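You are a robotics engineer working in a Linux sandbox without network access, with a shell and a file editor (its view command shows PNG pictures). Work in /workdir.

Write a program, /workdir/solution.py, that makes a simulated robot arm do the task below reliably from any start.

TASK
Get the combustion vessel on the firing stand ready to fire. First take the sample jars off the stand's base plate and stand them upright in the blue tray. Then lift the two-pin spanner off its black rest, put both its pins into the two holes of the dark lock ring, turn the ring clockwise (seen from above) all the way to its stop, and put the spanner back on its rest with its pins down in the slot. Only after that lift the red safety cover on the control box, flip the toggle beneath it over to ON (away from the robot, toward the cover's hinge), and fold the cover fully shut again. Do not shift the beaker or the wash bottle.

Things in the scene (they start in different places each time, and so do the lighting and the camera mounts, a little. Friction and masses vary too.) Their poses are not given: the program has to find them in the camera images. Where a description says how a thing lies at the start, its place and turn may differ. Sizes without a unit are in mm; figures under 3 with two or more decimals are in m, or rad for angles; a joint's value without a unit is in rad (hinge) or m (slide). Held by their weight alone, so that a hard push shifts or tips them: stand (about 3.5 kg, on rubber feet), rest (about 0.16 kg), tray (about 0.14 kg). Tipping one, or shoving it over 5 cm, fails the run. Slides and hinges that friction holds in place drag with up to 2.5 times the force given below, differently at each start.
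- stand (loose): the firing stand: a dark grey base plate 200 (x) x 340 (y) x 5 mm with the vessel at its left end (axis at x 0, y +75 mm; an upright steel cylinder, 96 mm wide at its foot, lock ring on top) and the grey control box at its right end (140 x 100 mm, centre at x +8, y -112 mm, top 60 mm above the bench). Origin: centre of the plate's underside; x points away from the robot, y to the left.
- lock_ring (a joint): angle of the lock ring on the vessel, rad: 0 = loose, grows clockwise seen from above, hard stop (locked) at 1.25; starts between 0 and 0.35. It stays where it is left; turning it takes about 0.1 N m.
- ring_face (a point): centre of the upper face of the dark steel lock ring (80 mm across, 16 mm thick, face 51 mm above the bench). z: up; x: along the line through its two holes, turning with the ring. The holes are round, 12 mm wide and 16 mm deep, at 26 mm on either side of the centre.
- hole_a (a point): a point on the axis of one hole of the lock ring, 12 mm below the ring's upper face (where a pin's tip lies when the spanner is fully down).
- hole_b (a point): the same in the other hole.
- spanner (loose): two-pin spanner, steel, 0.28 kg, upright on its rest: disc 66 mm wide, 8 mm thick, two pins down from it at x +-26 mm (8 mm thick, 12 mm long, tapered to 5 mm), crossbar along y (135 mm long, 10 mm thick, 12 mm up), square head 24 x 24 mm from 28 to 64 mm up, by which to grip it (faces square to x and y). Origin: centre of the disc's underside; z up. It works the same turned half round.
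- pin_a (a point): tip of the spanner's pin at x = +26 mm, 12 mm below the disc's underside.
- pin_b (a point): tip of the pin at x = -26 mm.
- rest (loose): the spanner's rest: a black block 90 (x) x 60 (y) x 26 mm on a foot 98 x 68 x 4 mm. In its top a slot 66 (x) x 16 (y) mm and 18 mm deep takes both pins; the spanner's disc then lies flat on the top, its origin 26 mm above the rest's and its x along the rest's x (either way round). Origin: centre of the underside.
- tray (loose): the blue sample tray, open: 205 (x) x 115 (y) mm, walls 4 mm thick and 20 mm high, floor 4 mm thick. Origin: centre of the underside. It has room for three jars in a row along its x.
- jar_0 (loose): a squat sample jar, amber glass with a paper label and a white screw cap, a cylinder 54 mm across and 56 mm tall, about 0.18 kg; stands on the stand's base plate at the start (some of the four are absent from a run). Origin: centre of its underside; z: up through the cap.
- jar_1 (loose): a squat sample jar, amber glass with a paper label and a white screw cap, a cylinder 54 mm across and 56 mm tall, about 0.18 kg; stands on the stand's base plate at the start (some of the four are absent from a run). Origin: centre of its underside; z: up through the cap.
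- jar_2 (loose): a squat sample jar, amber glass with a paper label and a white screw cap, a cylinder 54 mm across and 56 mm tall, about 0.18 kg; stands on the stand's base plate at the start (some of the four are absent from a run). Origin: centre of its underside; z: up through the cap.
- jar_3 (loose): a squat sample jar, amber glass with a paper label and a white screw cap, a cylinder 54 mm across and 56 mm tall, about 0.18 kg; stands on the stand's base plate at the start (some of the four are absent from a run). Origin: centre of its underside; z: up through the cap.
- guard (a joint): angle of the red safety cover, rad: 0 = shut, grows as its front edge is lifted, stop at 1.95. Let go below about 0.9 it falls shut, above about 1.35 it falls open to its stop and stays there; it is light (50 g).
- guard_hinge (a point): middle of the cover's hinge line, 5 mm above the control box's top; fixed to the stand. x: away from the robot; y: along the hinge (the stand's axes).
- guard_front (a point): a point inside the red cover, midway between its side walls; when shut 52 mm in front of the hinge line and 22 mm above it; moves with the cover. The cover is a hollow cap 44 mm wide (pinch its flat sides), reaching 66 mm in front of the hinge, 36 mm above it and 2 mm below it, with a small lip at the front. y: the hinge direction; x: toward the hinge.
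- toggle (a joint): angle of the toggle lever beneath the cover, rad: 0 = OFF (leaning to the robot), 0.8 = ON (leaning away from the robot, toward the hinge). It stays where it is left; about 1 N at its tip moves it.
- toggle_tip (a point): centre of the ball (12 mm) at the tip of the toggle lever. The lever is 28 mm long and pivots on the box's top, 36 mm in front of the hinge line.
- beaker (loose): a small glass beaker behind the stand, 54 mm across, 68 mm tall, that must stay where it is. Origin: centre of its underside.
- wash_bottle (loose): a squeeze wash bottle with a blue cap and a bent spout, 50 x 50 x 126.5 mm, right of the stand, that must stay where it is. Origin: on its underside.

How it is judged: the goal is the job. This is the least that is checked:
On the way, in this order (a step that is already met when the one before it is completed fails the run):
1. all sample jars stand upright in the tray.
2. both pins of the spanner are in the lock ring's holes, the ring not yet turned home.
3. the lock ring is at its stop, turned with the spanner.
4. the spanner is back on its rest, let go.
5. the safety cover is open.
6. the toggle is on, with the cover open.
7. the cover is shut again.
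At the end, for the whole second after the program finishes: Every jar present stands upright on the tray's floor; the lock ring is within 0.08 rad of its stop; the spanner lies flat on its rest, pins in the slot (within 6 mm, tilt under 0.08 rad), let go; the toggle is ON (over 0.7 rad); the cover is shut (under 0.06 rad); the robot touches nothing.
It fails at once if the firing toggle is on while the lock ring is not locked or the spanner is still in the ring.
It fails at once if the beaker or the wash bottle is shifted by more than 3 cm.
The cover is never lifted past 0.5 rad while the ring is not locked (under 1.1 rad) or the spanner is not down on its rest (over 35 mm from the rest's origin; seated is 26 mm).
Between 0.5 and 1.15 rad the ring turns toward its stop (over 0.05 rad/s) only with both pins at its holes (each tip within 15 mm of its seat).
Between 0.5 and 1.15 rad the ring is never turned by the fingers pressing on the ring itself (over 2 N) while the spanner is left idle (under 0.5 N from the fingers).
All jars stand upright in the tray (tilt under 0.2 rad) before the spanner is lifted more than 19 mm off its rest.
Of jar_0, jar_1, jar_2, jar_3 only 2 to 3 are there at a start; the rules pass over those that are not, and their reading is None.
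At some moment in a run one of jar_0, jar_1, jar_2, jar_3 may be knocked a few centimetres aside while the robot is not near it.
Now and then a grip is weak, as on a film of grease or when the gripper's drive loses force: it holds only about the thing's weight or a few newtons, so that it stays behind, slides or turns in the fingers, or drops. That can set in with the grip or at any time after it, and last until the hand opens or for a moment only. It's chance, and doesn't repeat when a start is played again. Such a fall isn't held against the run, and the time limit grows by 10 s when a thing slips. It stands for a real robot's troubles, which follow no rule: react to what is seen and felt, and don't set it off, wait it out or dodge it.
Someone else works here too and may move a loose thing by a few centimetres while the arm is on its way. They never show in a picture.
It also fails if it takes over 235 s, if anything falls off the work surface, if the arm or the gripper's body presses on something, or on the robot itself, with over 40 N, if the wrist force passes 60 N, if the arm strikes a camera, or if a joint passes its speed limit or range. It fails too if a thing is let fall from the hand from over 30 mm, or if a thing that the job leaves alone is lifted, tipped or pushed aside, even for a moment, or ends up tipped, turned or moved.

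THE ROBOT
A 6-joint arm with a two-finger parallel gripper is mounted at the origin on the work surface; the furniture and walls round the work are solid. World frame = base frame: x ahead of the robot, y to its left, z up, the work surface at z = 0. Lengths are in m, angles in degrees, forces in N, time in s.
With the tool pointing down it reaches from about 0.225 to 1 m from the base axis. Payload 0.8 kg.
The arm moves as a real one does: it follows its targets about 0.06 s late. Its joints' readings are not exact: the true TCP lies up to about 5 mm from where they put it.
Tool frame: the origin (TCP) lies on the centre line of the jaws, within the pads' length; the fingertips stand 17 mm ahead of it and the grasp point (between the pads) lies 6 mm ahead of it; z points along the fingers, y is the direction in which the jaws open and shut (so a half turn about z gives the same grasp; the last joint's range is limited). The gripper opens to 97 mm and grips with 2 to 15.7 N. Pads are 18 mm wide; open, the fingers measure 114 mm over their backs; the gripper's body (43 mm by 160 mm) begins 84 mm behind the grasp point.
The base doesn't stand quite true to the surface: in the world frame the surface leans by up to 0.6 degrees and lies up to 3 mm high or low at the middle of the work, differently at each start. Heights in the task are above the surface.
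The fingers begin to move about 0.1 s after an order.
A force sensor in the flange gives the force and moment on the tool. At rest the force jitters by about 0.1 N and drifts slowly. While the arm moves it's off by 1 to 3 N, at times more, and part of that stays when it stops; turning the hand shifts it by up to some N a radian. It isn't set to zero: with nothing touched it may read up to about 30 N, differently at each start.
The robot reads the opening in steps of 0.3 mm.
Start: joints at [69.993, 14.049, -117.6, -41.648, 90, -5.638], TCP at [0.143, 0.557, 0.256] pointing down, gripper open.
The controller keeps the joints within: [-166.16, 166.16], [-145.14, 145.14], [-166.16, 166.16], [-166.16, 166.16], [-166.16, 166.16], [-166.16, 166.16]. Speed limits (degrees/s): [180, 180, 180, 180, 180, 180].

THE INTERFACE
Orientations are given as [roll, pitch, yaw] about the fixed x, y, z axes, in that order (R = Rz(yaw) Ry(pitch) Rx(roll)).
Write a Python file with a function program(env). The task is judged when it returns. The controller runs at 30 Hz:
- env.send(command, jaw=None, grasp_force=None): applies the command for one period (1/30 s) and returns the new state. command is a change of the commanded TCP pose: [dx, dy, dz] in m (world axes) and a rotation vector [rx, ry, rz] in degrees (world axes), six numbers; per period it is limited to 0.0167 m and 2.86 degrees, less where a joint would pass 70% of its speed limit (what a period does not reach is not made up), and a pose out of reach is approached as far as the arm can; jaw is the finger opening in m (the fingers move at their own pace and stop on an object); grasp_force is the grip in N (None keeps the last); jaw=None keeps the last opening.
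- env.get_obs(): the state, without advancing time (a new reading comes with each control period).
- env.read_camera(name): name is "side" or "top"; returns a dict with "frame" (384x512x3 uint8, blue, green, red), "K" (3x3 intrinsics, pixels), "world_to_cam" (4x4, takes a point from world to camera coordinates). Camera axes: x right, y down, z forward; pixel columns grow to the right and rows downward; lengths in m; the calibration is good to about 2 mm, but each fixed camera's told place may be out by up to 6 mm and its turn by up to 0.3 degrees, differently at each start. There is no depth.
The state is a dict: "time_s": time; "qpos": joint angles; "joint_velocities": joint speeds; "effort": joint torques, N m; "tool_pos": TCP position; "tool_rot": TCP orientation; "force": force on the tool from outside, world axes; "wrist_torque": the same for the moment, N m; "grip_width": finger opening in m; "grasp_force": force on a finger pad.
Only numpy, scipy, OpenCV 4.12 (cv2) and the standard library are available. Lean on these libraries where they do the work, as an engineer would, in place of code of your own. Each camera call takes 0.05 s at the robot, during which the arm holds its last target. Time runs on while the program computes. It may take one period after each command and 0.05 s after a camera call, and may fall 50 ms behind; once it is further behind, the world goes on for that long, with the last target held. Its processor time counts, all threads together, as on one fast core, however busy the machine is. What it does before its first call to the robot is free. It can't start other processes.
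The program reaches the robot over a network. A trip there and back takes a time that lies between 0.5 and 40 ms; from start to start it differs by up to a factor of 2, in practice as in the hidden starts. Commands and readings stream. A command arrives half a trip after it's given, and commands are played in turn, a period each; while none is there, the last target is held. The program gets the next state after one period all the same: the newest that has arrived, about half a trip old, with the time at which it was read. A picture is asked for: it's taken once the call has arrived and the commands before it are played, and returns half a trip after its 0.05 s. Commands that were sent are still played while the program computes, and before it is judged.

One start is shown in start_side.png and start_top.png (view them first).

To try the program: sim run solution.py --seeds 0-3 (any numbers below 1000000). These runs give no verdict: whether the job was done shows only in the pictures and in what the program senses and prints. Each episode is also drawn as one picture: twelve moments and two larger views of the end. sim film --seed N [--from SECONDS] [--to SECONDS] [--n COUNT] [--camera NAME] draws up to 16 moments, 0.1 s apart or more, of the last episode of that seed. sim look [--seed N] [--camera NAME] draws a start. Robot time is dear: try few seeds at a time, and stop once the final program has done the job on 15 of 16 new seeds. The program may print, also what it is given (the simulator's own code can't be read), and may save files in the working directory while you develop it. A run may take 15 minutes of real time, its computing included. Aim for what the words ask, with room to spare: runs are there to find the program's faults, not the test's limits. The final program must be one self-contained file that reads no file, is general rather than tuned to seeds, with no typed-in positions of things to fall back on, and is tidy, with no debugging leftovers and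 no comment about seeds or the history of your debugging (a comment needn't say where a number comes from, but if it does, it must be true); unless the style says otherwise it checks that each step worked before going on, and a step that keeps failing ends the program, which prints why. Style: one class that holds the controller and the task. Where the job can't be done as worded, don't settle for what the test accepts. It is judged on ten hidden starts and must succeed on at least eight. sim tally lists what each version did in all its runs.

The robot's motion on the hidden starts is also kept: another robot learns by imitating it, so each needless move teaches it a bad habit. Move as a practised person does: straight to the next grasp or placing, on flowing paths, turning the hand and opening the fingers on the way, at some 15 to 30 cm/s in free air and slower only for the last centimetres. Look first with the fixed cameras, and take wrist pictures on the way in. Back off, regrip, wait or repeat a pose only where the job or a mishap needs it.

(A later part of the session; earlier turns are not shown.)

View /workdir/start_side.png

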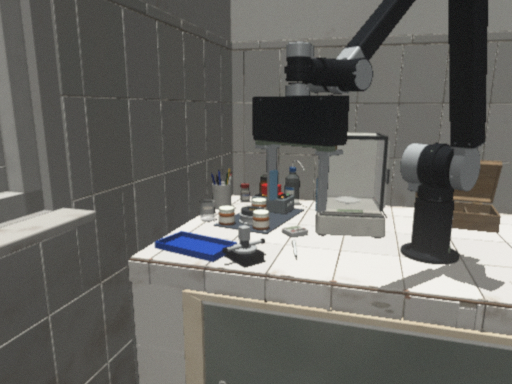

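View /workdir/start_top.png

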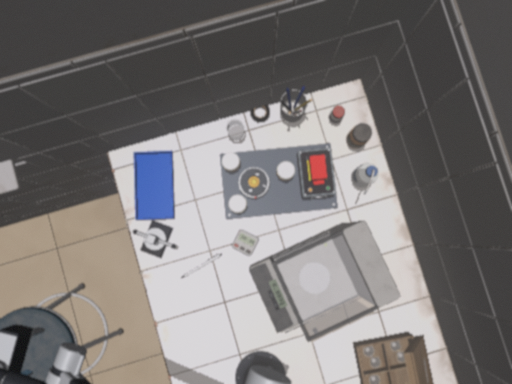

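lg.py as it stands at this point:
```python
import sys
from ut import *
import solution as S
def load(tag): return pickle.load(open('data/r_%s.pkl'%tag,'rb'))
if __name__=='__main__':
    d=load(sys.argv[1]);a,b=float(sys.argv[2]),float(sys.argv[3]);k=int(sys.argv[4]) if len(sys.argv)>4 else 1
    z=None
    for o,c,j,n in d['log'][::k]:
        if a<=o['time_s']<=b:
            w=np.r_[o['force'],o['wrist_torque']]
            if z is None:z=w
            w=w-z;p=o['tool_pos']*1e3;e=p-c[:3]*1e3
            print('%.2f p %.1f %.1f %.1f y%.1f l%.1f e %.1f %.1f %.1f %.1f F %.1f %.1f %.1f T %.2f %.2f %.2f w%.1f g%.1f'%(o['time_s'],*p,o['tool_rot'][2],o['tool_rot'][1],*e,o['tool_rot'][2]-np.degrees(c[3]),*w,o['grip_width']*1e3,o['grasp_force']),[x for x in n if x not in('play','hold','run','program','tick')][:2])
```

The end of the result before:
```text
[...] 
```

```bash
cd /workdir; python3 lg.py 219102433 11.0 12.9; echo; python3 lg.py 219102433 24.6 28.9 2; echo;python3 lg.py 219102433 35.2 42.2 2
```

```bash
cd /workdir; sim film --seed 0 --from 37 --to 40.5 --n 8 --camera side; python3 - <<'E'
from lg import *
d=load('219102433')
L=[]
for p in d['pics'][-12:]:
    c=p['cam']
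    if p['name']=='top': L.append(rect(c,[.6,-.196,.086],-.048,.1,.1,.0004))
    else: L.append(cv2.resize(c['frame'][150:213,235:298],(500,500),interpolation=cv2.INTER_CUBIC))
    cv2.putText(L[-1],'%.1f'%p['obs']['time_s'],(5,20),0,.7,(0,255,0),2)
cv2.imwrite('t.png',grid(L,4))
E
```

View /workdir/t.png

```text
11.03 p 513.1 238.8 98.0 y-0.2 l0.2 e 9.4 -15.1 -1.0 -0.2 F 0.0 0.0 0.0 T 0.00 0.00 0.00 w53.6 g15.7 ['travel', 'place_jar']
11.06 p 507.9 246.0 98.0 y-0.2 l0.2 e 9.4 -15.1 -1.0 -0.2 F 0.3 1.8 -0.5 T -0.00 -0.00 0.00 w53.6 g15.7 ['travel', 'place_jar']
11.16 p 497.0 260.4 98.0 y0.1 l0.2 e 3.8 -7.9 -1.0 0.1 F -1.6 2.0 -1.6 T 0.02 0.04 0.01 w53.6 g15.7 ['travel', 'place_jar']
11.19 p 495.6 263.0 98.3 y-0.1 l0.1 e 7.7 -12.5 -0.7 -0.1 F -0.3 -0.0 -1.5 T -0.18 -0.11 0.01 w53.6 g15.7 ['travel', 'place_jar']
11.22 p 492.6 268.1 98.5 y-0.3 l0.0 e 9.9 -14.6 -0.5 -0.3 F 0.6 0.7 -0.6 T -0.10 -0.09 0.01 w53.6 g15.7 ['travel', 'place_jar']
11.26 p 488.1 274.6 98.7 y-0.3 l0.0 e 10.5 -14.9 -0.3 -0.3 F -0.7 -0.2 -0.3 T -0.03 -0.03 0.01 w53.6 g15.7 ['travel', 'place_jar']
11.29 p 483.0 281.5 98.7 y-0.3 l0.0 e 9.9 -14.1 -0.3 -0.3 F -1.5 0.5 -0.7 T 0.01 0.01 0.00 w53.6 g15.7 ['travel', 'place_jar']
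11.32 p 477.8 288.3 98.6 y-0.2 l0.1 e 8.7 -12.6 -0.4 -0.2 F -2.6 0.8 -0.9 T 0.03 0.03 0.00 w53.6 g15.7 ['travel', 'place_jar']
11.36 p 473.1 294.6 98.6 y-0.2 l0.1 e 7.0 -10.6 -0.4 -0.2 F -1.3 0.9 -0.7 T 0.05 0.05 0.01 w53.6 g15.7 ['travel', 'place_jar']
11.39 p 469.0 300.0 98.6 y-0.1 l0.1 e 5.2 -8.2 -0.4 -0.1 F -1.2 1.7 -1.2 T 0.07 0.05 0.01 w53.6 g15.7 ['travel', 'place_jar']
11.43 p 465.8 304.3 98.6 y-0.1 l0.1 e 3.4 -5.7 -0.2 -0.1 F -1.0 0.6 -2.8 T 0.07 0.06 0.01 w53.6 g15.7 ['touch_down', 'place_jar']
11.46 p 463.6 307.5 98.7 y-0.0 l0.0 e 1.9 -3.5 0.7 -0.0 F -0.5 1.5 -1.6 T 0.07 0.06 -0.00 w53.6 g15.7 ['touch_down', 'place_jar']
11.49 p 462.3 309.7 98.8 y0.0 l-0.0 e 0.9 -1.7 2.8 0.0 F -1.5 2.3 -2.4 T 0.06 0.07 0.01 w53.6 g15.7 ['touch_down', 'place_jar']
11.53 p 462.0 311.1 99.2 y0.0 l-0.2 e 0.7 -0.4 6.2 0.0 F -1.4 1.5 -1.5 T 0.04 0.07 0.01 w53.6 g15.7 ['touch_down', 'place_jar']
11.56 p 462.6 312.0 99.4 y0.0 l-0.4 e 1.2 0.5 10.0 0.0 F -1.3 1.5 0.5 T 0.03 0.04 0.00 w53.6 g15.7 ['touch_down', 'place_jar']
11.59 p 463.3 312.4 98.1 y-0.0 l-0.6 e 1.9 1.0 12.6 -0.0 F -1.0 2.0 1.1 T 0.03 0.02 0.00 w53.6 g15.7 ['touch_down', 'place_jar']
11.62 p 463.6 312.6 95.2 y-0.0 l-0.7 e 2.3 1.1 13.6 -0.0 F -1.1 1.1 1.2 T 0.03 0.01 0.01 w53.6 g15.7 ['touch_down', 'place_jar']
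11.66 p 463.6 312.6 91.1 y-0.0 l-0.7 e 2.2 1.1 13.3 -0.0 F -0.3 0.8 1.0 T 0.01 0.01 0.01 w53.6 g15.7 ['touch_down', 'place_jar']
11.69 p 463.2 312.4 86.4 y-0.0 l-0.6 e 1.8 0.9 12.4 -0.0 F -1.0 0.4 1.0 T 0.01 0.02 0.01 w53.6 g15.7 ['touch_down', 'place_jar']
11.72 p 462.8 312.1 81.4 y-0.0 l-0.5 e 1.4 0.7 11.2 -0.0 F -0.5 0.7 0.7 T 0.01 0.03 -0.00 w53.6 g15.7 ['touch_down', 'place_jar']
11.76 p 462.4 311.9 76.5 y-0.0 l-0.4 e 1.0 0.5 10.2 -0.0 F -0.7 0.7 0.2 T -0.00 0.04 0.01 w53.6 g15.7 ['touch_down', 'place_jar']
11.79 p 462.1 311.8 71.8 y-0.0 l-0.3 e 0.7 0.3 9.3 -0.0 F -1.2 1.1 -0.5 T 0.01 0.03 0.00 w53.6 g15.7 ['touch_down', 'place_jar']
11.82 p 461.9 311.7 67.3 y-0.0 l-0.2 e 0.5 0.2 8.7 -0.0 F -1.9 1.0 -0.1 T -0.00 0.02 0.01 w53.6 g15.7 ['touch_down', 'place_jar']
11.86 p 461.8 311.6 63.0 y-0.0 l-0.2 e 0.4 0.1 8.0 -0.0 F -1.7 0.9 -0.1 T 0.01 0.02 0.01 w53.6 g15.7 ['touch_down', 'place_jar']
11.89 p 461.7 311.6 58.9 y-0.0 l-0.1 e 0.3 0.1 6.8 -0.0 F -0.2 0.4 -1.3 T 0.02 0.00 0.01 w53.6 g15.7 ['touch_down', 'place_jar']
11.93 p 461.6 311.5 55.0 y-0.0 l-0.1 e 0.2 -0.0 5.1 -0.0 F 0.1 0.8 -0.4 T 0.02 0.00 -0.00 w53.6 g15.7 ['touch_down', 'place_jar']
11.96 p 461.4 311.3 51.7 y-0.0 l-0.0 e -0.0 -0.1 3.3 -0.0 F 0.3 1.3 -1.5 T 0.02 0.00 0.00 w53.6 g15.7 ['touch_down', 'place_jar']
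11.99 p 461.1 311.3 49.1 y-0.0 l0.0 e -0.3 -0.2 1.7 -0.0 F -0.6 1.5 -1.3 T 0.01 0.02 0.00 w53.6 g15.7 ['touch_down', 'place_jar']
12.03 p 461.0 311.2 47.4 y-0.0 l0.0 e -0.4 -0.3 0.8 -0.0 F -0.9 0.9 -1.5 T -0.00 0.02 0.01 w53.6 g15.7 ['touch_down', 'place_jar']
12.06 p 461.1 311.2 46.4 y-0.0 l0.0 e -0.3 -0.3 0.7 -0.0 F -0.7 2.0 -1.2 T 0.03 0.01 0.00 w53.6 g15.7 ['touch_down', 'place_jar']
12.09 p 461.2 311.3 45.9 y-0.0 l-0.0 e -0.2 -0.2 1.0 -0.0 F -0.3 1.8 -0.5 T 0.03 0.01 0.01 w53.6 g15.7 ['touch_down', 'place_jar']
12.12 p 461.4 311.4 45.5 y-0.0 l-0.1 e -0.0 -0.1 1.4 -0.0 F -0.4 1.4 -0.4 T 0.02 0.01 0.01 w53.6 g15.7 ['touch_down', 'place_jar']
12.16 p 461.5 311.5 45.1 y-0.0 l-0.1 e 0.1 -0.0 1.9 -0.0 F -0.6 1.8 -0.6 T 0.02 0.00 0.01 w53.6 g15.7 ['touch_down', 'place_jar']
12.19 p 461.6 311.5 44.7 y-0.0 l-0.1 e 0.2 0.0 2.2 -0.0 F -0.7 1.4 -0.6 T 0.01 0.01 0.01 w53.6 g15.7 ['touch_down', 'place_jar']
12.22 p 461.6 311.5 44.0 y-0.0 l-0.1 e 0.3 0.0 2.4 -0.0 F -0.9 1.8 -0.1 T 0.02 0.02 0.02 w53.6 g15.7 ['touch_down', 'place_jar']
12.26 p 461.6 311.5 43.3 y-0.0 l-0.1 e 0.3 0.1 2.5 -0.0 F -0.9 2.4 -0.3 T 0.03 0.03 0.01 w53.6 g15.7 ['touch_down', 'place_jar']
12.29 p 462.1 311.8 43.1 y-0.0 l-0.3 e 0.8 0.3 3.1 -0.0 F -2.0 1.2 9.6 T -0.07 0.27 0.01 w53.6 g15.7 ['touch_down', 'place_jar']
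12.32 p 462.7 312.1 43.0 y-0.0 l-0.4 e 1.3 0.6 3.0 -0.0 F -3.2 1.2 14.5 T -0.29 0.45 0.01 w53.6 g15.7 ['release', 'place_jar']
12.36 p 462.9 312.2 43.0 y-0.0 l-0.5 e 1.5 0.7 3.0 -0.0 F -3.1 0.7 16.0 T -0.40 0.50 0.01 w53.6 g15.7 ['release', 'place_jar']
12.39 p 463.0 312.2 43.0 y-0.0 l-0.5 e 1.6 0.7 3.0 -0.0 F -2.8 0.8 15.0 T -0.36 0.42 -0.00 w53.6 g15.7 ['release', 'place_jar']
12.43 p 462.7 312.0 42.7 y-0.0 l-0.5 e 1.3 0.5 2.7 -0.0 F -0.7 0.3 4.5 T -0.11 -0.17 -0.05 w54.7 g2.6 ['release', 'place_jar']
12.46 p 462.7 312.1 42.6 y-0.0 l-0.5 e 1.4 0.6 2.6 -0.0 F -1.2 0.2 7.3 T -0.16 0.06 0.02 w57.8 g3.2 ['release', 'place_jar']
12.55 p 462.8 312.1 42.6 y-0.0 l-0.5 e 1.4 0.6 2.5 -0.0 F -0.9 -0.2 8.6 T -0.08 0.09 0.05 w69.2 g3.6 ['travel', 'pick_jar']
12.58 p 462.8 312.0 42.6 y-0.0 l-0.5 e 1.4 0.6 1.9 -0.0 F -1.1 -0.9 8.9 T -0.16 0.15 0.07 w71.6 g3.9 ['travel', 'pick_jar']
12.62 p 462.8 312.1 42.6 y-0.0 l-0.5 e 1.4 0.6 0.4 -0.0 F -1.0 -0.7 8.9 T -0.13 0.12 0.06 w72.7 g3.8 ['travel', 'pick_jar']
12.65 p 462.7 312.0 42.6 y-0.0 l-0.5 e 1.4 0.5 -2.5 -0.0 F -0.3 -1.0 10.7 T -0.13 0.00 0.04 w73.4 g4.7 ['travel', 'pick_jar']
12.68 p 462.4 311.9 42.7 y-0.1 l-0.3 e 1.0 0.4 -6.8 -0.1 F 2.1 1.9 5.2 T 0.31 -0.48 -0.09 w73.7 g2.2 ['travel', 'pick_jar']
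12.72 p 460.9 311.2 43.3 y-0.1 l0.1 e -0.4 -0.3 -12.3 -0.1 F -1.7 1.9 -1.1 T 0.13 0.05 0.01 w73.7 g0.2 ['travel', 'pick_jar']
12.75 p 460.0 310.7 45.8 y-0.1 l0.4 e -1.4 -0.8 -17.1 -0.1 F -2.0 1.4 -0.0 T 0.04 0.02 0.02 w74.0 g0.0 ['travel', 'pick_jar']
12.78 p 459.6 310.4 50.7 y-0.1 l0.5 e -1.8 -1.0 -20.3 -0.1 F -1.7 2.0 -0.5 T 0.04 -0.01 -0.00 w74.0 g0.0 ['travel', 'pick_jar']
12.82 p 459.4 310.3 57.3 y-0.1 l0.5 e -2.0 -1.2 -21.8 -0.1 F -1.5 1.2 -1.1 T 0.04 -0.01 0.01 w74.0 g0.1 ['travel', 'pick_jar']
12.85 p 459.1 310.2 65.2 y-0.1 l0.5 e -2.3 -1.2 -21.3 -0.1 F -1.7 2.0 0.1 T 0.06 -0.02 0.01 w74.0 g0.1 ['travel', 'pick_jar']
12.88 p 458.9 310.1 73.5 y-0.1 l0.5 e -2.7 -0.9 -19.0 -0.0 F -1.7 2.5 0.6 T 0.06 -0.00 0.01 w74.0 g0.1 ['travel', 'pick_jar']

24.67 p 580.6 -6.5 141.5 y53.3 l4.0 e -1.2 -0.3 -0.3 -0.0 F 0.0 0.0 0.0 T 0.00 0.00 0.00 w24.2 g15.5 ['touch_down', 'lock_ring']
24.73 p 580.6 -6.5 141.5 y53.3 l4.0 e -1.2 -0.4 2.4 -0.1 F -0.2 -0.1 0.1 T 0.01 -0.01 0.00 w24.2 g15.5 ['touch_down', 'lock_ring']
24.80 p 581.6 -6.6 141.8 y53.3 l3.8 e -0.2 -0.4 9.0 -0.1 F -0.8 0.1 1.0 T 0.02 0.04 0.01 w24.2 g15.5 ['touch_down', 'lock_ring']
24.87 p 584.4 -6.8 139.2 y53.2 l3.5 e 2.6 -0.7 13.9 -0.1 F -0.1 -0.2 0.9 T 0.00 -0.00 0.01 w24.2 g15.5 ['touch_down', 'lock_ring']
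24.93 p 585.2 -6.9 131.6 y53.2 l3.5 e 3.4 -0.8 12.7 -0.1 F 0.6 0.2 0.3 T -0.01 -0.05 0.02 w24.2 g15.5 ['touch_down', 'lock_ring']
25.00 p 583.9 -6.8 122.7 y53.2 l3.7 e 2.1 -0.7 7.3 -0.1 F -0.5 -1.2 -0.8 T 0.00 -0.01 0.01 w24.2 g15.5 ['touch_down', 'lock_ring']
25.07 p 582.4 -6.7 116.6 y53.3 l3.9 e 0.6 -0.5 3.0 -0.1 F 0.6 -0.4 -0.9 T 0.01 0.01 -0.00 w24.2 g15.5 ['touch_down', 'lock_ring']
25.13 p 582.1 -6.7 114.1 y53.3 l3.9 e 0.3 -0.5 2.1 -0.1 F 0.3 -0.6 -0.2 T -0.01 0.00 0.01 w24.2 g15.5 ['touch_down', 'lock_ring']
25.20 p 582.4 -6.7 112.9 y53.2 l3.9 e 0.6 -0.5 2.6 -0.1 F 0.3 -0.6 0.4 T -0.01 0.01 0.01 w24.2 g15.5 ['touch_down', 'lock_ring']
25.27 p 582.6 -6.7 111.7 y53.2 l3.8 e 0.8 -0.5 3.0 -0.1 F 0.3 -1.3 0.2 T -0.01 -0.01 0.01 w24.2 g15.5 ['touch_down', 'lock_ring']
25.33 p 582.5 -6.6 110.0 y53.2 l3.8 e 0.7 -0.5 3.0 -0.1 F -0.2 -0.6 0.1 T -0.00 -0.01 0.01 w24.2 g15.5 ['touch_down', 'lock_ring']
25.40 p 582.3 -6.6 108.2 y53.2 l3.8 e 0.5 -0.4 2.7 -0.1 F 0.4 -0.6 0.4 T -0.00 -0.02 0.01 w24.2 g15.5 ['touch_down', 'lock_ring']
25.47 p 582.2 -6.6 106.4 y53.2 l3.9 e 0.4 -0.4 2.5 -0.1 F 0.5 -0.4 0.2 T 0.01 -0.00 0.01 w24.2 g15.5 ['touch_down', 'lock_ring']
25.53 p 582.1 -6.6 104.6 y53.2 l3.9 e 0.3 -0.4 2.4 -0.1 F 0.1 -0.9 0.4 T -0.00 0.01 0.02 w24.2 g15.5 ['touch_down', 'lock_ring']
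25.60 p 582.0 -6.6 102.9 y53.2 l3.9 e 0.2 -0.4 2.3 -0.1 F 0.6 -1.2 -0.0 T 0.00 -0.02 0.00 w24.2 g15.5 ['touch_down', 'lock_ring']
25.67 p 582.0 -6.5 101.2 y53.3 l3.9 e 0.2 -0.3 2.2 -0.1 F -0.1 -0.7 0.6 T -0.03 -0.01 0.01 w24.2 g15.5 ['touch_down', 'lock_ring']
25.73 p 582.0 -6.1 99.5 y53.3 l3.9 e 0.2 0.0 2.2 -0.0 F -0.5 -0.2 1.0 T 0.01 -0.01 0.01 w24.2 g15.5 ['touch_down', 'lock_ring']
25.80 p 582.0 -5.9 97.9 y53.3 l3.9 e 0.2 0.3 2.2 -0.0 F -0.2 -0.7 0.1 T -0.00 -0.00 0.01 w24.2 g15.5 ['touch_down', 'lock_ring']
25.87 p 582.0 -5.8 96.2 y53.3 l3.9 e 0.2 0.4 2.2 -0.0 F 0.3 -0.6 0.3 T 0.00 0.00 0.01 w24.2 g15.5 ['touch_down', 'lock_ring']
25.93 p 582.9 -5.8 95.7 y53.3 l3.8 e 1.1 0.3 3.2 -0.0 F -1.7 -1.3 11.0 T 0.04 0.59 0.04 w23.9 g15.6 ['touch_down', 'lock_ring']
26.00 p 583.6 -5.9 95.5 y53.3 l3.7 e 1.8 0.3 1.0 0.0 F -1.5 -0.7 14.2 T 0.03 0.60 0.01 w23.9 g15.6 ['lock_ring', 'main']
26.07 p 583.5 -5.9 95.5 y53.2 l3.7 e 1.7 0.3 -1.1 0.3 F 0.6 -1.1 14.6 T -0.03 0.18 0.05 w23.9 g15.6 ['lock_ring', 'main']
26.13 p 583.0 -5.8 95.6 y52.7 l3.8 e 1.2 0.3 -1.1 0.8 F 1.7 -1.4 12.3 T -0.09 -0.04 0.05 w23.9 g15.6 ['lock_ring', 'main']
26.20 p 582.7 -5.8 95.5 y51.7 l3.8 e 0.9 0.4 -1.2 1.3 F 0.2 -1.6 15.8 T -0.09 0.19 0.06 w23.9 g15.6 ['lock_ring', 'main']
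26.27 p 582.5 -5.7 95.5 y50.2 l3.8 e 0.7 0.4 -1.2 1.6 F 0.5 -1.5 17.5 T -0.16 0.23 0.07 w23.9 g15.6 ['lock_ring', 'main']
26.33 p 582.4 -5.6 95.5 y48.4 l3.8 e 0.6 0.6 -1.2 1.8 F 0.1 -2.8 18.5 T -0.26 0.46 0.12 w23.9 g15.7 ['lock_ring', 'main']
26.40 p 582.3 -5.6 95.5 y46.6 l3.9 e 0.5 0.5 -1.1 1.9 F 0.9 -4.4 17.7 T -0.44 0.35 0.22 w23.9 g15.7 ['lock_ring', 'main']
26.47 p 582.3 -5.5 95.5 y44.7 l3.9 e 0.5 0.6 -1.2 1.9 F 1.1 -4.8 18.0 T -0.57 0.38 0.22 w23.9 g15.7 ['lock_ring', 'main']
26.53 p 582.3 -5.5 95.5 y42.9 l4.0 e 0.5 0.7 -1.2 1.9 F 1.1 -5.1 17.1 T -0.71 0.36 0.23 w23.9 g15.7 ['lock_ring', 'main']
26.60 p 582.3 -5.4 95.5 y41.0 l4.0 e 0.5 0.8 -1.2 1.9 F 0.7 -6.4 17.4 T -0.88 0.31 0.24 w23.9 g15.7 ['lock_ring', 'main']
26.67 p 582.3 -5.3 95.5 y39.1 l4.0 e 0.5 0.9 -1.2 2.0 F 1.3 -6.6 17.8 T -0.99 0.37 0.25 w23.9 g15.7 ['lock_ring', 'main']
26.73 p 582.3 -5.1 95.5 y37.2 l4.0 e 0.5 1.0 -1.2 2.0 F 1.0 -8.8 17.4 T -1.13 0.37 0.25 w23.9 g15.7 ['lock_ring', 'main']
26.80 p 582.3 -5.0 95.5 y35.4 l4.0 e 0.5 1.2 -1.1 2.0 F 0.5 -9.1 18.2 T -1.21 0.44 0.27 w23.9 g15.7 ['lock_ring', 'main']
26.87 p 582.2 -4.7 95.5 y33.5 l4.0 e 0.4 1.4 -1.1 2.1 F -0.6 -9.0 18.2 T -1.29 0.53 0.26 w23.9 g15.7 ['lock_ring', 'main']
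26.93 p 582.2 -4.6 95.5 y31.6 l4.0 e 0.4 1.6 -1.1 2.1 F 1.2 -8.7 17.9 T -1.21 0.48 0.25 w23.9 g15.7 ['lock_ring', 'main']
27.00 p 582.2 -4.6 95.5 y29.7 l4.0 e 0.4 1.6 -1.1 2.1 F 0.4 -9.2 18.6 T -1.19 0.50 0.27 w23.9 g15.7 ['lock_ring', 'main']
27.07 p 582.2 -4.5 95.5 y27.8 l4.0 e 0.4 1.7 -1.2 2.1 F 2.1 -9.3 17.8 T -1.18 0.49 0.26 w23.9 g15.7 ['lock_ring', 'main']
27.13 p 582.3 -4.4 95.5 y25.9 l3.9 e 0.5 1.8 -1.1 2.1 F 1.9 -9.4 18.0 T -1.17 0.46 0.27 w23.9 g15.7 ['lock_ring', 'main']
27.20 p 582.3 -4.3 95.5 y24.0 l3.9 e 0.5 1.8 -1.1 2.1 F 1.1 -9.7 18.1 T -1.15 0.45 0.27 w23.9 g15.7 ['lock_ring', 'main']
27.27 p 582.3 -4.3 95.5 y22.1 l3.9 e 0.5 1.9 -1.1 2.1 F 2.6 -9.7 17.4 T -1.15 0.42 0.27 w23.9 g15.7 ['lock_ring', 'main']
27.33 p 582.4 -4.2 95.5 y20.2 l3.9 e 0.6 1.9 -1.1 2.1 F 2.6 -9.4 16.8 T -1.14 0.38 0.29 w23.9 g15.7 ['lock_ring', 'main']
27.40 p 582.4 -4.2 95.5 y18.3 l3.8 e 0.6 2.0 -1.1 2.1 F 2.8 -9.8 17.7 T -1.13 0.36 0.28 w23.9 g15.7 ['lock_ring', 'main']
27.47 p 582.5 -4.2 95.5 y16.4 l3.8 e 0.7 2.0 -1.1 2.1 F 2.5 -9.6 17.8 T -1.13 0.35 0.29 w23.9 g15.7 ['lock_ring', 'main']
27.53 p 582.5 -4.1 95.5 y14.5 l3.8 e 0.7 2.0 -1.1 2.1 F 3.5 -10.2 17.4 T -1.12 0.32 0.29 w23.9 g15.7 ['lock_ring', 'main']
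27.60 p 582.6 -4.1 95.5 y12.6 l3.8 e 0.8 2.1 -1.1 2.1 F 3.2 -10.1 17.1 T -1.12 0.29 0.29 w23.9 g15.7 ['lock_ring', 'main']
27.67 p 582.6 -4.1 95.5 y10.7 l3.7 e 0.8 2.1 -1.1 2.1 F 3.3 -10.6 16.4 T -1.14 0.24 0.30 w23.9 g15.7 ['lock_ring', 'main']
27.73 p 582.7 -4.0 95.5 y8.8 l3.7 e 0.9 2.1 -1.1 2.1 F 3.8 -11.1 16.2 T -1.13 0.21 0.30 w23.9 g15.7 ['lock_ring', 'main']
27.80 p 582.7 -4.0 95.5 y6.9 l3.7 e 0.9 2.2 -1.1 2.1 F 4.3 -10.6 16.4 T -1.14 0.19 0.31 w23.9 g15.7 ['lock_ring', 'main']
27.87 p 582.8 -4.0 95.5 y5.0 l3.7 e 1.0 2.2 -1.1 2.1 F 4.2 -11.8 16.2 T -1.13 0.14 0.32 w23.9 g15.7 ['lock_ring', 'main']
27.93 p 582.8 -4.0 95.6 y3.1 l3.7 e 1.0 2.2 -1.1 2.1 F 3.9 -12.3 15.7 T -1.14 0.12 0.32 w23.9 g15.7 ['lock_ring', 'main']
28.00 p 582.9 -3.9 95.6 y1.2 l3.6 e 1.1 2.2 -1.1 2.1 F 5.1 -11.6 15.8 T -1.13 0.07 0.31 w23.9 g15.7 ['lock_ring', 'main']
28.07 p 583.0 -3.9 95.6 y-0.7 l3.6 e 1.2 2.3 -1.1 2.1 F 5.5 -12.0 15.8 T -1.14 0.03 0.32 w23.9 g15.7 ['lock_ring', 'main']
28.13 p 583.0 -3.9 95.6 y-2.6 l3.6 e 1.2 2.3 -1.1 2.1 F 5.4 -11.4 15.3 T -1.14 0.01 0.33 w23.9 g15.7 ['lock_ring', 'main']
28.20 p 583.1 -3.9 95.6 y-4.6 l3.6 e 1.3 2.3 -1.1 2.1 F 5.1 -12.3 14.6 T -1.15 -0.03 0.33 w23.9 g15.7 ['lock_ring', 'main']
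28.27 p 583.1 -3.9 95.6 y-6.5 l3.6 e 1.3 2.3 -1.1 2.1 F 5.0 -12.4 14.5 T -1.16 -0.07 0.33 w23.9 g15.7 ['lock_ring', 'main']
28.33 p 583.1 -3.9 95.6 y-8.2 l3.6 e 1.3 2.3 -1.1 2.2 F 5.4 -12.3 15.4 T -1.17 0.04 0.62 w24.2 g16.0 ['lock_ring', 'main']
28.40 p 583.2 -3.9 95.6 y-9.4 l3.6 e 1.4 2.2 -1.1 0.5 F 7.4 -12.9 13.3 T -1.25 -0.34 0.71 w24.2 g16.3 ['lock_ring', 'main']
28.47 p 583.2 -3.9 95.6 y-9.1 l3.6 e 1.4 2.2 -1.1 -1.6 F 7.5 -13.0 12.6 T -1.26 -0.40 0.54 w24.2 g16.0 ['lock_ring', 'main']
28.53 p 583.1 -3.9 95.5 y-6.9 l3.6 e 1.3 2.2 -1.1 -2.6 F 4.7 -12.7 13.8 T -1.20 0.01 0.07 w24.2 g15.4 ['lock_ring', 'main']
28.60 p 583.0 -4.1 95.5 y-4.3 l3.6 e 1.1 2.1 -1.2 -1.4 F 3.8 -9.6 15.6 T -0.85 0.36 0.04 w24.2 g15.4 ['lock_ring', 'main']
28.67 p 583.0 -4.1 95.5 y-3.2 l3.6 e 1.1 2.0 -1.3 -0.4 F 3.9 -8.5 16.6 T -0.72 0.35 0.03 w24.2 g15.4 ['travel', 'lock_ring']
28.73 p 582.8 -4.1 95.5 y-2.9 l3.7 e 1.0 2.0 -3.6 -0.1 F 6.4 -8.5 12.0 T -0.74 -0.22 0.08 w24.2 g15.5 ['travel', 'lock_ring']
28.80 p 580.9 -3.9 95.9 y-2.9 l4.1 e -0.9 2.3 -10.8 -0.0 F 8.0 -8.3 0.6 T -0.60 -0.76 0.10 w24.2 g15.5 ['travel', 'lock_ring']
28.87 p 578.2 -3.5 100.5 y-2.8 l4.7 e -3.6 2.7 -18.8 0.1 F 6.8 -7.4 -2.5 T -0.49 -0.91 0.18 w23.9 g15.7 ['travel', 'lock_ring']

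35.25 p 573.8 -191.6 93.0 y-2.8 l24.0 e -0.3 0.5 0.5 0.0 F 0.0 0.0 0.0 T 0.00 0.00 0.00 w66.1 g0.0 ['reach_down', 'fire']
35.32 p 573.6 -191.5 91.5 y-2.8 l24.1 e -0.5 0.6 -1.0 0.0 F 0.1 0.6 -0.6 T 0.01 0.02 0.01 w66.1 g0.0 ['close_on', 'fire']
35.38 p 573.8 -191.5 91.6 y-2.8 l24.0 e -0.3 0.6 -0.9 0.0 F 0.5 0.6 -0.2 T -0.00 0.03 0.01 w65.0 g0.0 ['close_on', 'fire']
35.51 p 573.8 -191.5 91.6 y-2.8 l24.0 e -0.3 0.6 -0.9 0.0 F 0.4 0.5 -0.3 T 0.00 0.02 0.01 w49.8 g0.0 ['close_on', 'fire']
35.63 p 573.7 -193.2 91.9 y-2.8 l24.0 e -0.4 -1.1 -0.7 -0.0 F 0.4 -6.0 -1.1 T -1.01 -0.04 0.56 w44.3 g4.0 ['swing_cover', 'fire']
35.70 p 573.7 -193.2 91.9 y-2.8 l24.0 e -0.9 -1.1 -1.9 -0.0 F 0.3 -6.0 -1.1 T -1.02 -0.04 0.55 w44.3 g4.0 ['swing_cover', 'fire']
35.77 p 573.7 -193.2 91.9 y-2.8 l24.0 e -2.1 -1.0 -4.3 -0.0 F 2.5 -6.8 -1.9 T -1.11 -0.39 0.63 w44.3 g4.0 ['swing_cover', 'fire']
35.83 p 573.7 -193.2 92.3 y-2.8 l24.2 e -3.9 -0.9 -7.2 -0.0 F 4.3 -6.4 -3.7 T -1.16 -0.87 0.73 w44.3 g4.1 ['swing_cover', 'fire']
35.90 p 574.3 -193.3 94.3 y-2.8 l24.4 e -6.0 -0.9 -9.3 -0.0 F 2.3 -5.2 -2.6 T -0.87 -0.45 0.55 w44.3 g4.0 ['swing_cover', 'fire']
35.97 p 575.6 -193.4 97.5 y-2.9 l24.6 e -8.3 -0.9 -10.6 -0.1 F -0.0 -3.2 -2.0 T -0.62 -0.01 0.37 w44.3 g4.0 ['swing_cover', 'fire']
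36.03 p 578.0 -193.6 101.7 y-3.0 l24.8 e -10.6 -0.8 -11.1 -0.2 F -2.6 -0.9 -1.0 T -0.35 0.45 0.24 w44.3 g4.0 ['swing_cover', 'fire']
36.10 p 583.0 -193.9 107.4 y-3.0 l24.7 e -11.3 -0.8 -9.8 -0.2 F -3.9 -0.9 -0.1 T -0.27 0.76 0.19 w44.3 g4.0 ['swing_cover', 'fire']
36.17 p 590.7 -194.2 114.0 y-3.0 l24.4 e -10.2 -0.8 -7.1 -0.2 F -3.3 -0.6 -0.8 T -0.28 0.59 0.20 w44.3 g4.0 ['swing_cover', 'fire']
36.23 p 599.7 -194.5 121.0 y-3.0 l24.0 e -8.5 -0.8 -3.1 -0.2 F -1.1 -1.9 -5.0 T -0.35 -0.14 0.25 w44.3 g4.0 ['swing_cover', 'fire']
36.30 p 608.5 -194.9 127.5 y-3.0 l23.6 e -7.4 -0.8 1.4 -0.2 F 0.7 -1.9 -4.8 T -0.31 -0.28 0.25 w44.3 g4.0 ['swing_cover', 'fire']
36.37 p 616.4 -195.2 130.9 y-3.0 l23.5 e -7.1 -0.7 4.0 -0.2 F -1.2 -2.0 -2.8 T -0.27 0.08 0.21 w44.3 g4.0 ['swing_cover', 'fire']
36.43 p 624.1 -195.5 132.3 y-3.0 l23.5 e -6.6 -0.7 5.6 -0.2 F -1.6 -0.5 -1.1 T -0.19 0.29 0.19 w44.3 g4.0 ['swing_cover', 'fire']
36.50 p 631.5 -195.8 132.4 y-3.0 l23.4 e -5.8 -0.7 6.6 -0.2 F -0.8 -0.5 -0.2 T -0.16 0.34 0.18 w44.3 g4.0 ['swing_cover', 'fire']
36.57 p 638.5 -196.0 131.5 y-3.0 l23.4 e -4.5 -0.6 7.1 -0.1 F -0.9 0.5 1.6 T -0.13 0.40 0.17 w44.3 g4.0 ['swing_cover', 'fire']
36.63 p 644.7 -196.3 129.5 y-2.9 l23.4 e -2.8 -0.7 6.9 -0.1 F -0.1 -0.3 2.5 T -0.15 0.38 0.18 w44.3 g4.0 ['swing_cover', 'fire']
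36.70 p 649.7 -196.4 127.2 y-2.9 l23.4 e -1.2 -0.7 6.1 -0.1 F 0.4 -0.6 3.7 T -0.19 0.29 0.21 w44.3 g4.0 ['swing_cover', 'fire']
36.77 p 653.3 -196.5 124.9 y-2.9 l23.5 e 0.1 -0.7 5.0 -0.1 F 1.3 -0.9 4.6 T -0.27 0.20 0.23 w44.3 g4.0 ['swing_cover', 'fire']
36.83 p 655.5 -196.6 123.2 y-2.9 l23.5 e 1.2 -0.7 3.9 -0.1 F 2.4 -1.5 5.3 T -0.32 0.12 0.25 w44.3 g4.0 ['swing_cover', 'fire']
36.90 p 656.6 -196.6 122.2 y-2.9 l23.5 e 2.1 -0.7 3.0 -0.1 F 3.1 -1.6 5.2 T -0.35 0.06 0.24 w44.3 g4.0 ['release', 'fire']
36.97 p 656.8 -196.6 122.1 y-2.9 l23.5 e 2.3 -0.7 2.9 -0.1 F 2.7 -1.5 5.1 T -0.36 0.05 0.26 w44.3 g4.0 ['release', 'fire']
37.03 p 656.0 -195.6 121.3 y-2.9 l23.7 e 1.5 0.4 2.1 -0.1 F 0.6 0.3 -0.7 T 0.01 0.04 0.01 w48.4 g0.0 ['release', 'fire']
37.10 p 656.0 -195.3 120.9 y-2.8 l23.7 e 2.1 0.6 1.7 -0.0 F 0.6 0.3 -0.2 T -0.00 0.02 0.02 w56.7 g0.0 ['fire', 'main']
37.17 p 655.7 -195.2 120.7 y-2.8 l23.8 e 5.3 0.6 1.4 -0.0 F 0.8 0.1 0.2 T -0.02 0.01 0.03 w63.7 g0.0 ['fire', 'main']
37.23 p 652.1 -193.9 117.7 y-2.8 l24.0 e 10.3 1.4 -1.6 -0.0 F 1.7 -0.1 -0.4 T -0.03 -0.06 0.02 w65.4 g0.0 ['fire', 'main']
37.30 p 642.9 -191.1 114.7 y-2.6 l24.2 e 14.9 3.6 -4.8 0.2 F 1.7 0.2 -1.5 T 0.01 -0.05 0.00 w65.7 g0.0 ['fire', 'main']
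37.37 p 628.7 -189.1 113.7 y-2.5 l24.3 e 17.5 4.8 -5.8 0.3 F 1.9 1.7 0.8 T 0.00 -0.04 -0.01 w66.1 g0.0 ['fire', 'main']
37.43 p 611.8 -187.9 114.1 y-2.4 l24.4 e 17.9 5.2 -5.5 0.3 F 1.1 0.4 -1.2 T 0.01 -0.01 -0.00 w66.1 g0.0 ['fire', 'main']
37.50 p 594.2 -187.1 114.8 y-2.4 l24.4 e 17.1 5.3 -5.0 0.3 F 1.0 -0.9 -1.3 T -0.00 -0.00 0.00 w66.1 g0.0 ['fire', 'main']
37.57 p 577.5 -186.4 115.5 y-2.4 l24.4 e 14.2 5.4 -4.5 0.3 F 0.5 0.2 -1.7 T -0.00 0.02 -0.00 w66.1 g0.0 ['fire', 'main']
37.70 p 557.6 -185.6 116.5 y-2.4 l24.4 e 3.0 5.8 -3.3 0.3 F 0.1 0.7 -0.8 T 0.02 0.03 0.01 w53.6 g0.0 ['reach_down', 'fire']
37.77 p 556.2 -187.1 117.3 y-2.5 l24.1 e 5.1 4.1 -0.0 0.3 F 0.6 0.0 -0.4 T -0.00 0.00 0.00 w43.9 g0.0 ['reach_down', 'fire']
37.83 p 553.2 -188.0 115.8 y-2.5 l24.0 e 2.7 3.1 4.4 0.2 F 0.5 1.0 -0.6 T 0.01 0.00 0.01 w34.3 g0.0 ['reach_down', 'fire']
37.90 p 552.6 -189.0 113.7 y-2.7 l23.6 e 2.0 2.2 9.1 0.1 F -0.3 0.2 1.5 T 0.02 0.05 0.01 w24.2 g0.0 ['reach_down', 'fire']
37.97 p 552.9 -189.9 108.7 y-2.7 l23.5 e 2.3 1.3 10.0 0.0 F 0.9 0.8 0.1 T 0.02 0.03 0.01 w14.5 g0.0 ['reach_down', 'fire']
38.03 p 552.1 -190.2 102.0 y-2.7 l23.6 e 1.5 1.0 5.8 0.0 F -0.5 1.2 -0.4 T 0.03 0.02 0.01 w4.8 g0.0 ['reach_down', 'fire']
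38.17 p 550.7 -190.4 96.9 y-2.7 l23.9 e -0.0 0.8 0.9 0.0 F 0.6 0.3 -0.2 T -0.00 0.01 0.00 w0.3 g0.0 ['fire', 'main']
38.23 p 550.7 -190.4 96.9 y-2.7 l23.9 e -1.6 0.8 0.9 -0.0 F 0.8 0.1 -0.2 T -0.01 0.01 0.00 w0.3 g0.0 ['fire', 'main']
38.30 p 550.6 -190.4 96.3 y-2.7 l23.9 e -4.0 0.9 0.3 0.0 F 0.7 0.9 -0.4 T 0.01 0.04 -0.00 w0.3 g0.0 ['fire', 'main']
38.37 p 551.3 -190.7 95.3 y-2.7 l24.1 e -5.5 0.7 -0.7 0.0 F 0.2 0.3 0.1 T 0.02 0.04 -0.00 w0.3 g0.0 ['fire', 'main']
38.43 p 553.9 -191.8 95.4 y-2.7 l24.1 e -5.2 -0.2 -0.6 0.0 F 0.4 -0.2 -0.3 T 0.00 0.02 0.02 w0.3 g0.0 ['fire', 'main']
38.50 p 556.9 -193.0 95.8 y-2.8 l24.0 e -4.5 -1.4 -0.2 -0.1 F -0.1 0.8 -0.4 T 0.02 0.02 0.01 w0.3 g0.0 ['fire', 'main']
38.57 p 559.7 -193.9 96.1 y-2.9 l24.0 e -4.0 -2.2 0.1 -0.2 F -0.2 1.2 -0.1 T 0.01 0.03 0.02 w0.3 g0.0 ['fire', 'main']
38.63 p 562.5 -193.9 96.3 y-2.9 l24.0 e -3.5 -2.1 0.3 -0.2 F -0.6 1.1 -1.3 T 0.01 0.03 0.01 w0.3 g0.0 ['fire', 'main']
38.70 p 565.2 -193.5 96.4 y-2.9 l23.9 e -3.1 -1.6 0.4 -0.2 F 0.8 0.5 -1.0 T 0.01 0.02 0.01 w0.3 g0.0 ['fire', 'main']
38.77 p 567.7 -193.1 96.5 y-2.8 l24.0 e -2.9 -1.1 0.5 -0.1 F -2.5 0.1 2.0 T -0.08 0.70 0.06 w0.3 g1.9 ['fire', 'main']
38.83 p 569.6 -193.2 97.1 y-2.8 l24.0 e -3.3 -1.2 1.1 -0.1 F -8.4 0.8 12.5 T 0.01 2.19 0.05 w0.3 g6.2 ['fire', 'main']
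38.90 p 572.5 -193.4 98.4 y-2.8 l23.9 e -1.3 -1.3 0.4 -0.1 F -5.3 1.0 10.6 T 0.15 1.65 -0.02 w0.3 g4.7 ['fire', 'main']
38.97 p 573.8 -193.1 99.3 y-2.8 l23.9 e -0.8 -1.0 -0.7 -0.1 F -0.8 1.0 -0.4 T 0.01 0.25 0.02 w1.4 g0.6 ['fire', 'main']
39.03 p 574.5 -192.4 99.7 y-2.7 l23.9 e -0.2 -0.3 -0.3 -0.0 F 0.3 0.6 -0.9 T 0.01 0.02 0.01 w8.7 g0.0 ['fire', 'main']
39.10 p 574.7 -192.1 99.8 y-2.7 l23.9 e 0.0 0.0 -0.2 -0.0 F -0.3 1.3 -0.4 T 0.04 0.04 0.01 w17.6 g0.0 ['fire', 'main']
39.17 p 574.7 -192.0 99.8 y-2.7 l24.0 e 0.0 0.2 -0.2 0.0 F -0.3 1.3 -0.7 T 0.02 0.03 0.01 w27.3 g0.0 ['fire', 'main']
39.23 p 574.7 -191.8 99.8 y-2.7 l24.0 e 0.1 0.3 -0.2 0.0 F -0.3 1.2 -0.8 T 0.02 0.02 0.01 w37.4 g0.0 ['fire', 'main']
39.36 p 574.7 -191.6 99.8 y-2.7 l24.0 e -1.1 0.6 -0.4 0.0 F -0.2 1.2 -0.6 T 0.01 0.03 0.01 w55.7 g0.0 ['fire', 'main']
39.42 p 575.5 -191.5 100.4 y-2.7 l24.0 e -5.2 0.9 -0.3 0.0 F -1.1 0.3 -0.6 T 0.00 0.06 0.01 w63.3 g0.0 ['fire', 'main']
39.49 p 580.7 -191.8 102.4 y-2.7 l23.9 e -7.6 0.9 0.7 -0.0 F -1.4 0.8 -1.0 T 0.01 0.07 0.01 w65.4 g0.0 ['fire', 'main']
39.56 p 589.1 -192.4 104.0 y-2.8 l23.8 e -7.0 0.7 1.5 -0.0 F 0.6 0.8 -1.0 T 0.02 0.02 0.01 w65.7 g0.0 ['fire', 'main']
39.62 p 597.6 -192.9 105.1 y-2.8 l23.7 e -6.4 0.5 1.6 -0.0 F 1.6 1.6 -0.4 T 0.01 0.04 0.01 w66.1 g0.0 ['fire', 'main']
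39.69 p 605.5 -193.2 105.9 y-2.8 l23.7 e -6.3 0.6 1.5 -0.0 F 1.3 0.7 -0.6 T 0.00 0.03 0.01 w66.1 g0.0 ['fire', 'main']
39.76 p 613.3 -193.5 106.7 y-2.8 l23.8 e -6.3 0.6 1.4 -0.0 F -0.5 -0.3 -0.5 T 0.02 0.04 0.02 w66.1 g0.0 ['fire', 'main']
39.83 p 621.1 -193.8 107.6 y-2.8 l23.8 e -6.3 0.7 1.4 -0.0 F -0.8 0.2 -1.2 T 0.02 0.03 0.02 w66.1 g0.0 ['fire', 'main']
39.89 p 628.9 -194.1 108.6 y-2.8 l23.8 e -6.4 0.7 1.4 -0.0 F 0.4 -0.2 -0.0 T 0.00 0.04 0.02 w66.1 g0.0 ['fire', 'main']
39.96 p 636.7 -194.4 109.5 y-2.8 l23.8 e -6.4 0.7 1.4 -0.0 F -0.6 1.0 -0.7 T 0.01 0.03 0.02 w66.1 g0.0 ['fire', 'main']
40.02 p 644.5 -194.7 110.4 y-2.8 l23.8 e -6.4 0.7 1.4 -0.0 F -0.5 1.5 -1.2 T 0.01 0.03 0.01 w66.1 g0.0 ['fire', 'main']
40.09 p 652.4 -195.1 111.4 y-2.8 l23.8 e -6.2 0.7 1.4 -0.0 F -0.6 0.5 -0.8 T -0.00 0.05 0.02 w66.1 g0.0 ['fire', 'main']
40.16 p 659.9 -195.4 112.3 y-2.8 l23.7 e -3.6 0.6 1.8 0.0 F -0.1 0.7 -0.6 T 0.02 0.01 0.01 w66.1 g0.0 ['fire', 'main']
40.23 p 665.0 -195.7 112.7 y-2.8 l23.7 e 0.4 0.3 2.0 0.0 F 0.2 0.6 -0.2 T -0.00 -0.02 0.02 w66.1 g0.0 ['fire', 'main']
40.29 p 666.0 -195.7 112.3 y-2.8 l23.7 e 1.4 0.3 1.7 0.0 F 0.0 1.0 -0.6 T 0.01 0.03 0.02 w66.1 g0.0 ['close_on', 'fire']
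40.36 p 665.9 -195.6 112.3 y-2.8 l23.8 e 1.3 0.4 1.6 0.0 F 0.2 0.8 -0.5 T 0.01 0.04 0.01 w65.0 g0.0 ['close_on', 'fire']
40.48 p 665.9 -195.6 112.3 y-2.8 l23.8 e 1.3 0.4 1.6 0.0 F -0.1 0.7 -0.1 T 0.03 0.04 0.02 w49.8 g0.0 ['close_on', 'fire']
40.55 p 665.6 -196.7 112.4 y-2.8 l23.8 e 1.1 -0.6 1.6 -0.0 F 0.3 -6.2 -1.8 T -1.09 -0.03 0.57 w44.3 g4.0 ['swing_cover', 'fire']
40.62 p 665.6 -196.7 112.4 y-2.8 l23.8 e 1.9 -0.7 0.8 0.0 F 0.3 -5.3 -2.0 T -1.05 -0.04 0.56 w44.3 g4.0 ['swing_cover', 'fire']
40.68 p 665.6 -196.7 112.4 y-2.8 l23.8 e 3.6 -0.8 -0.7 -0.0 F 0.3 -5.4 -1.5 T -0.86 -0.04 0.47 w44.3 g4.0 ['swing_cover', 'fire']
40.75 p 665.2 -196.7 112.5 y-2.8 l23.8 e 5.8 -0.9 -2.7 -0.0 F 2.2 -6.5 0.3 T -1.13 -0.22 0.62 w44.3 g4.0 ['swing_cover', 'fire']
40.82 p 663.1 -196.3 113.8 y-2.8 l23.9 e 7.2 -0.7 -3.9 0.0 F 1.8 -7.3 -0.2 T -1.27 -0.17 0.68 w45.0 g4.0 ['swing_cover', 'fire']
40.88 p 659.3 -195.6 115.9 y-2.8 l24.0 e 8.0 -0.2 -4.6 -0.0 F 1.2 -7.5 -0.6 T -1.25 -0.14 0.67 w46.0 g4.0 ['swing_cover', 'fire']
40.95 p 654.4 -195.1 118.2 y-2.8 l24.1 e 8.6 0.0 -4.7 0.0 F 1.3 -8.0 -2.0 T -1.24 -0.18 0.66 w46.7 g4.0 ['swing_cover', 'fire']
41.02 p 648.6 -194.7 120.5 y-2.8 l24.1 e 9.2 0.1 -4.5 0.0 F 1.3 -7.7 -2.7 T -1.23 -0.21 0.66 w47.1 g4.0 ['swing_cover', 'fire']
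41.08 p 642.0 -194.3 122.5 y-2.8 l24.1 e 9.7 0.2 -4.0 0.0 F 1.1 -7.6 -2.1 T -1.22 -0.26 0.66 w47.4 g4.0 ['swing_cover', 'fire']
41.15 p 634.8 -193.9 123.9 y-2.8 l24.1 e 10.2 0.2 -3.1 0.0 F 0.6 -7.3 -2.8 T -1.22 -0.31 0.67 w47.7 g4.0 ['swing_cover', 'fire']
41.22 p 627.3 -193.6 124.4 y-2.8 l24.1 e 10.5 0.2 -1.9 0.0 F 1.2 -7.7 -2.5 T -1.22 -0.36 0.67 w47.7 g4.0 ['swing_cover', 'fire']
41.28 p 619.7 -193.3 124.0 y-2.8 l24.1 e 10.6 0.1 -0.6 0.0 F 2.5 -7.7 -3.1 T -1.23 -0.33 0.68 w47.7 g4.0 ['swing_cover', 'fire']
41.35 p 612.2 -193.0 122.6 y-2.8 l24.0 e 10.4 0.0 0.7 0.0 F 2.1 -7.0 -2.6 T -1.21 -0.31 0.67 w47.7 g4.0 ['swing_cover', 'fire']
41.42 p 605.1 -192.7 120.2 y-2.8 l24.0 e 9.9 -0.0 1.7 0.0 F 2.5 -7.5 -2.4 T -1.23 -0.24 0.66 w47.7 g4.0 ['swing_cover', 'fire']
41.48 p 598.6 -192.5 116.8 y-2.8 l24.0 e 9.1 -0.1 2.5 0.0 F 1.5 -6.4 -1.7 T -1.24 -0.14 0.67 w47.7 g4.0 ['swing_cover', 'fire']
41.55 p 592.9 -192.3 112.8 y-2.8 l24.0 e 8.2 -0.1 2.8 0.0 F 0.6 -7.5 0.2 T -1.23 -0.08 0.66 w47.7 g4.0 ['swing_cover', 'fire']
41.62 p 588.1 -192.0 108.7 y-2.8 l24.0 e 7.2 0.0 2.9 0.0 F 1.5 -7.9 -1.6 T -1.24 -0.18 0.67 w47.7 g4.0 ['swing_cover', 'fire']
41.68 p 584.7 -191.9 105.4 y-2.8 l23.9 e 6.6 0.0 3.5 0.0 F 1.5 -7.9 -1.9 T -1.24 -0.31 0.68 w47.7 g4.0 ['swing_cover', 'fire']
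41.75 p 582.4 -191.8 103.1 y-2.8 l23.7 e 6.3 -0.1 4.5 0.0 F 2.5 -7.1 -1.5 T -1.24 -0.37 0.69 w47.7 g4.0 ['swing_cover', 'fire']
41.82 p 580.9 -191.9 101.5 y-2.8 l23.6 e 6.2 -0.2 5.4 -0.0 F 2.2 -7.8 -2.0 T -1.24 -0.40 0.68 w47.4 g4.0 ['swing_cover', 'fire']
41.88 p 579.9 -192.0 100.3 y-2.8 l23.5 e 6.0 -0.3 5.7 -0.0 F 1.4 -7.4 -0.6 T -1.24 -0.22 0.67 w47.1 g4.0 ['swing_cover', 'fire']
41.95 p 579.0 -192.0 99.0 y-2.8 l23.5 e 5.3 -0.3 5.0 -0.0 F 1.1 -8.0 -0.6 T -1.24 -0.11 0.66 w47.1 g4.0 ['swing_cover', 'fire']
42.02 p 578.6 -191.9 98.4 y-2.8 l23.5 e 4.9 -0.2 4.3 -0.0 F 1.2 -7.3 -1.0 T -1.24 -0.09 0.65 w47.1 g4.0 ['release', 'fire']
42.08 p 578.6 -191.6 98.3 y-2.8 l23.5 e 4.9 0.1 4.3 -0.0 F 1.0 -2.8 -0.3 T -0.51 0.03 0.28 w48.1 g1.7 ['release', 'fire']
42.15 p 578.1 -190.4 97.7 y-2.8 l23.5 e 4.4 1.3 3.5 -0.0 F 0.9 0.4 -0.3 T -0.01 0.03 0.01 w55.4 g0.0 ['fire', 'main']
```

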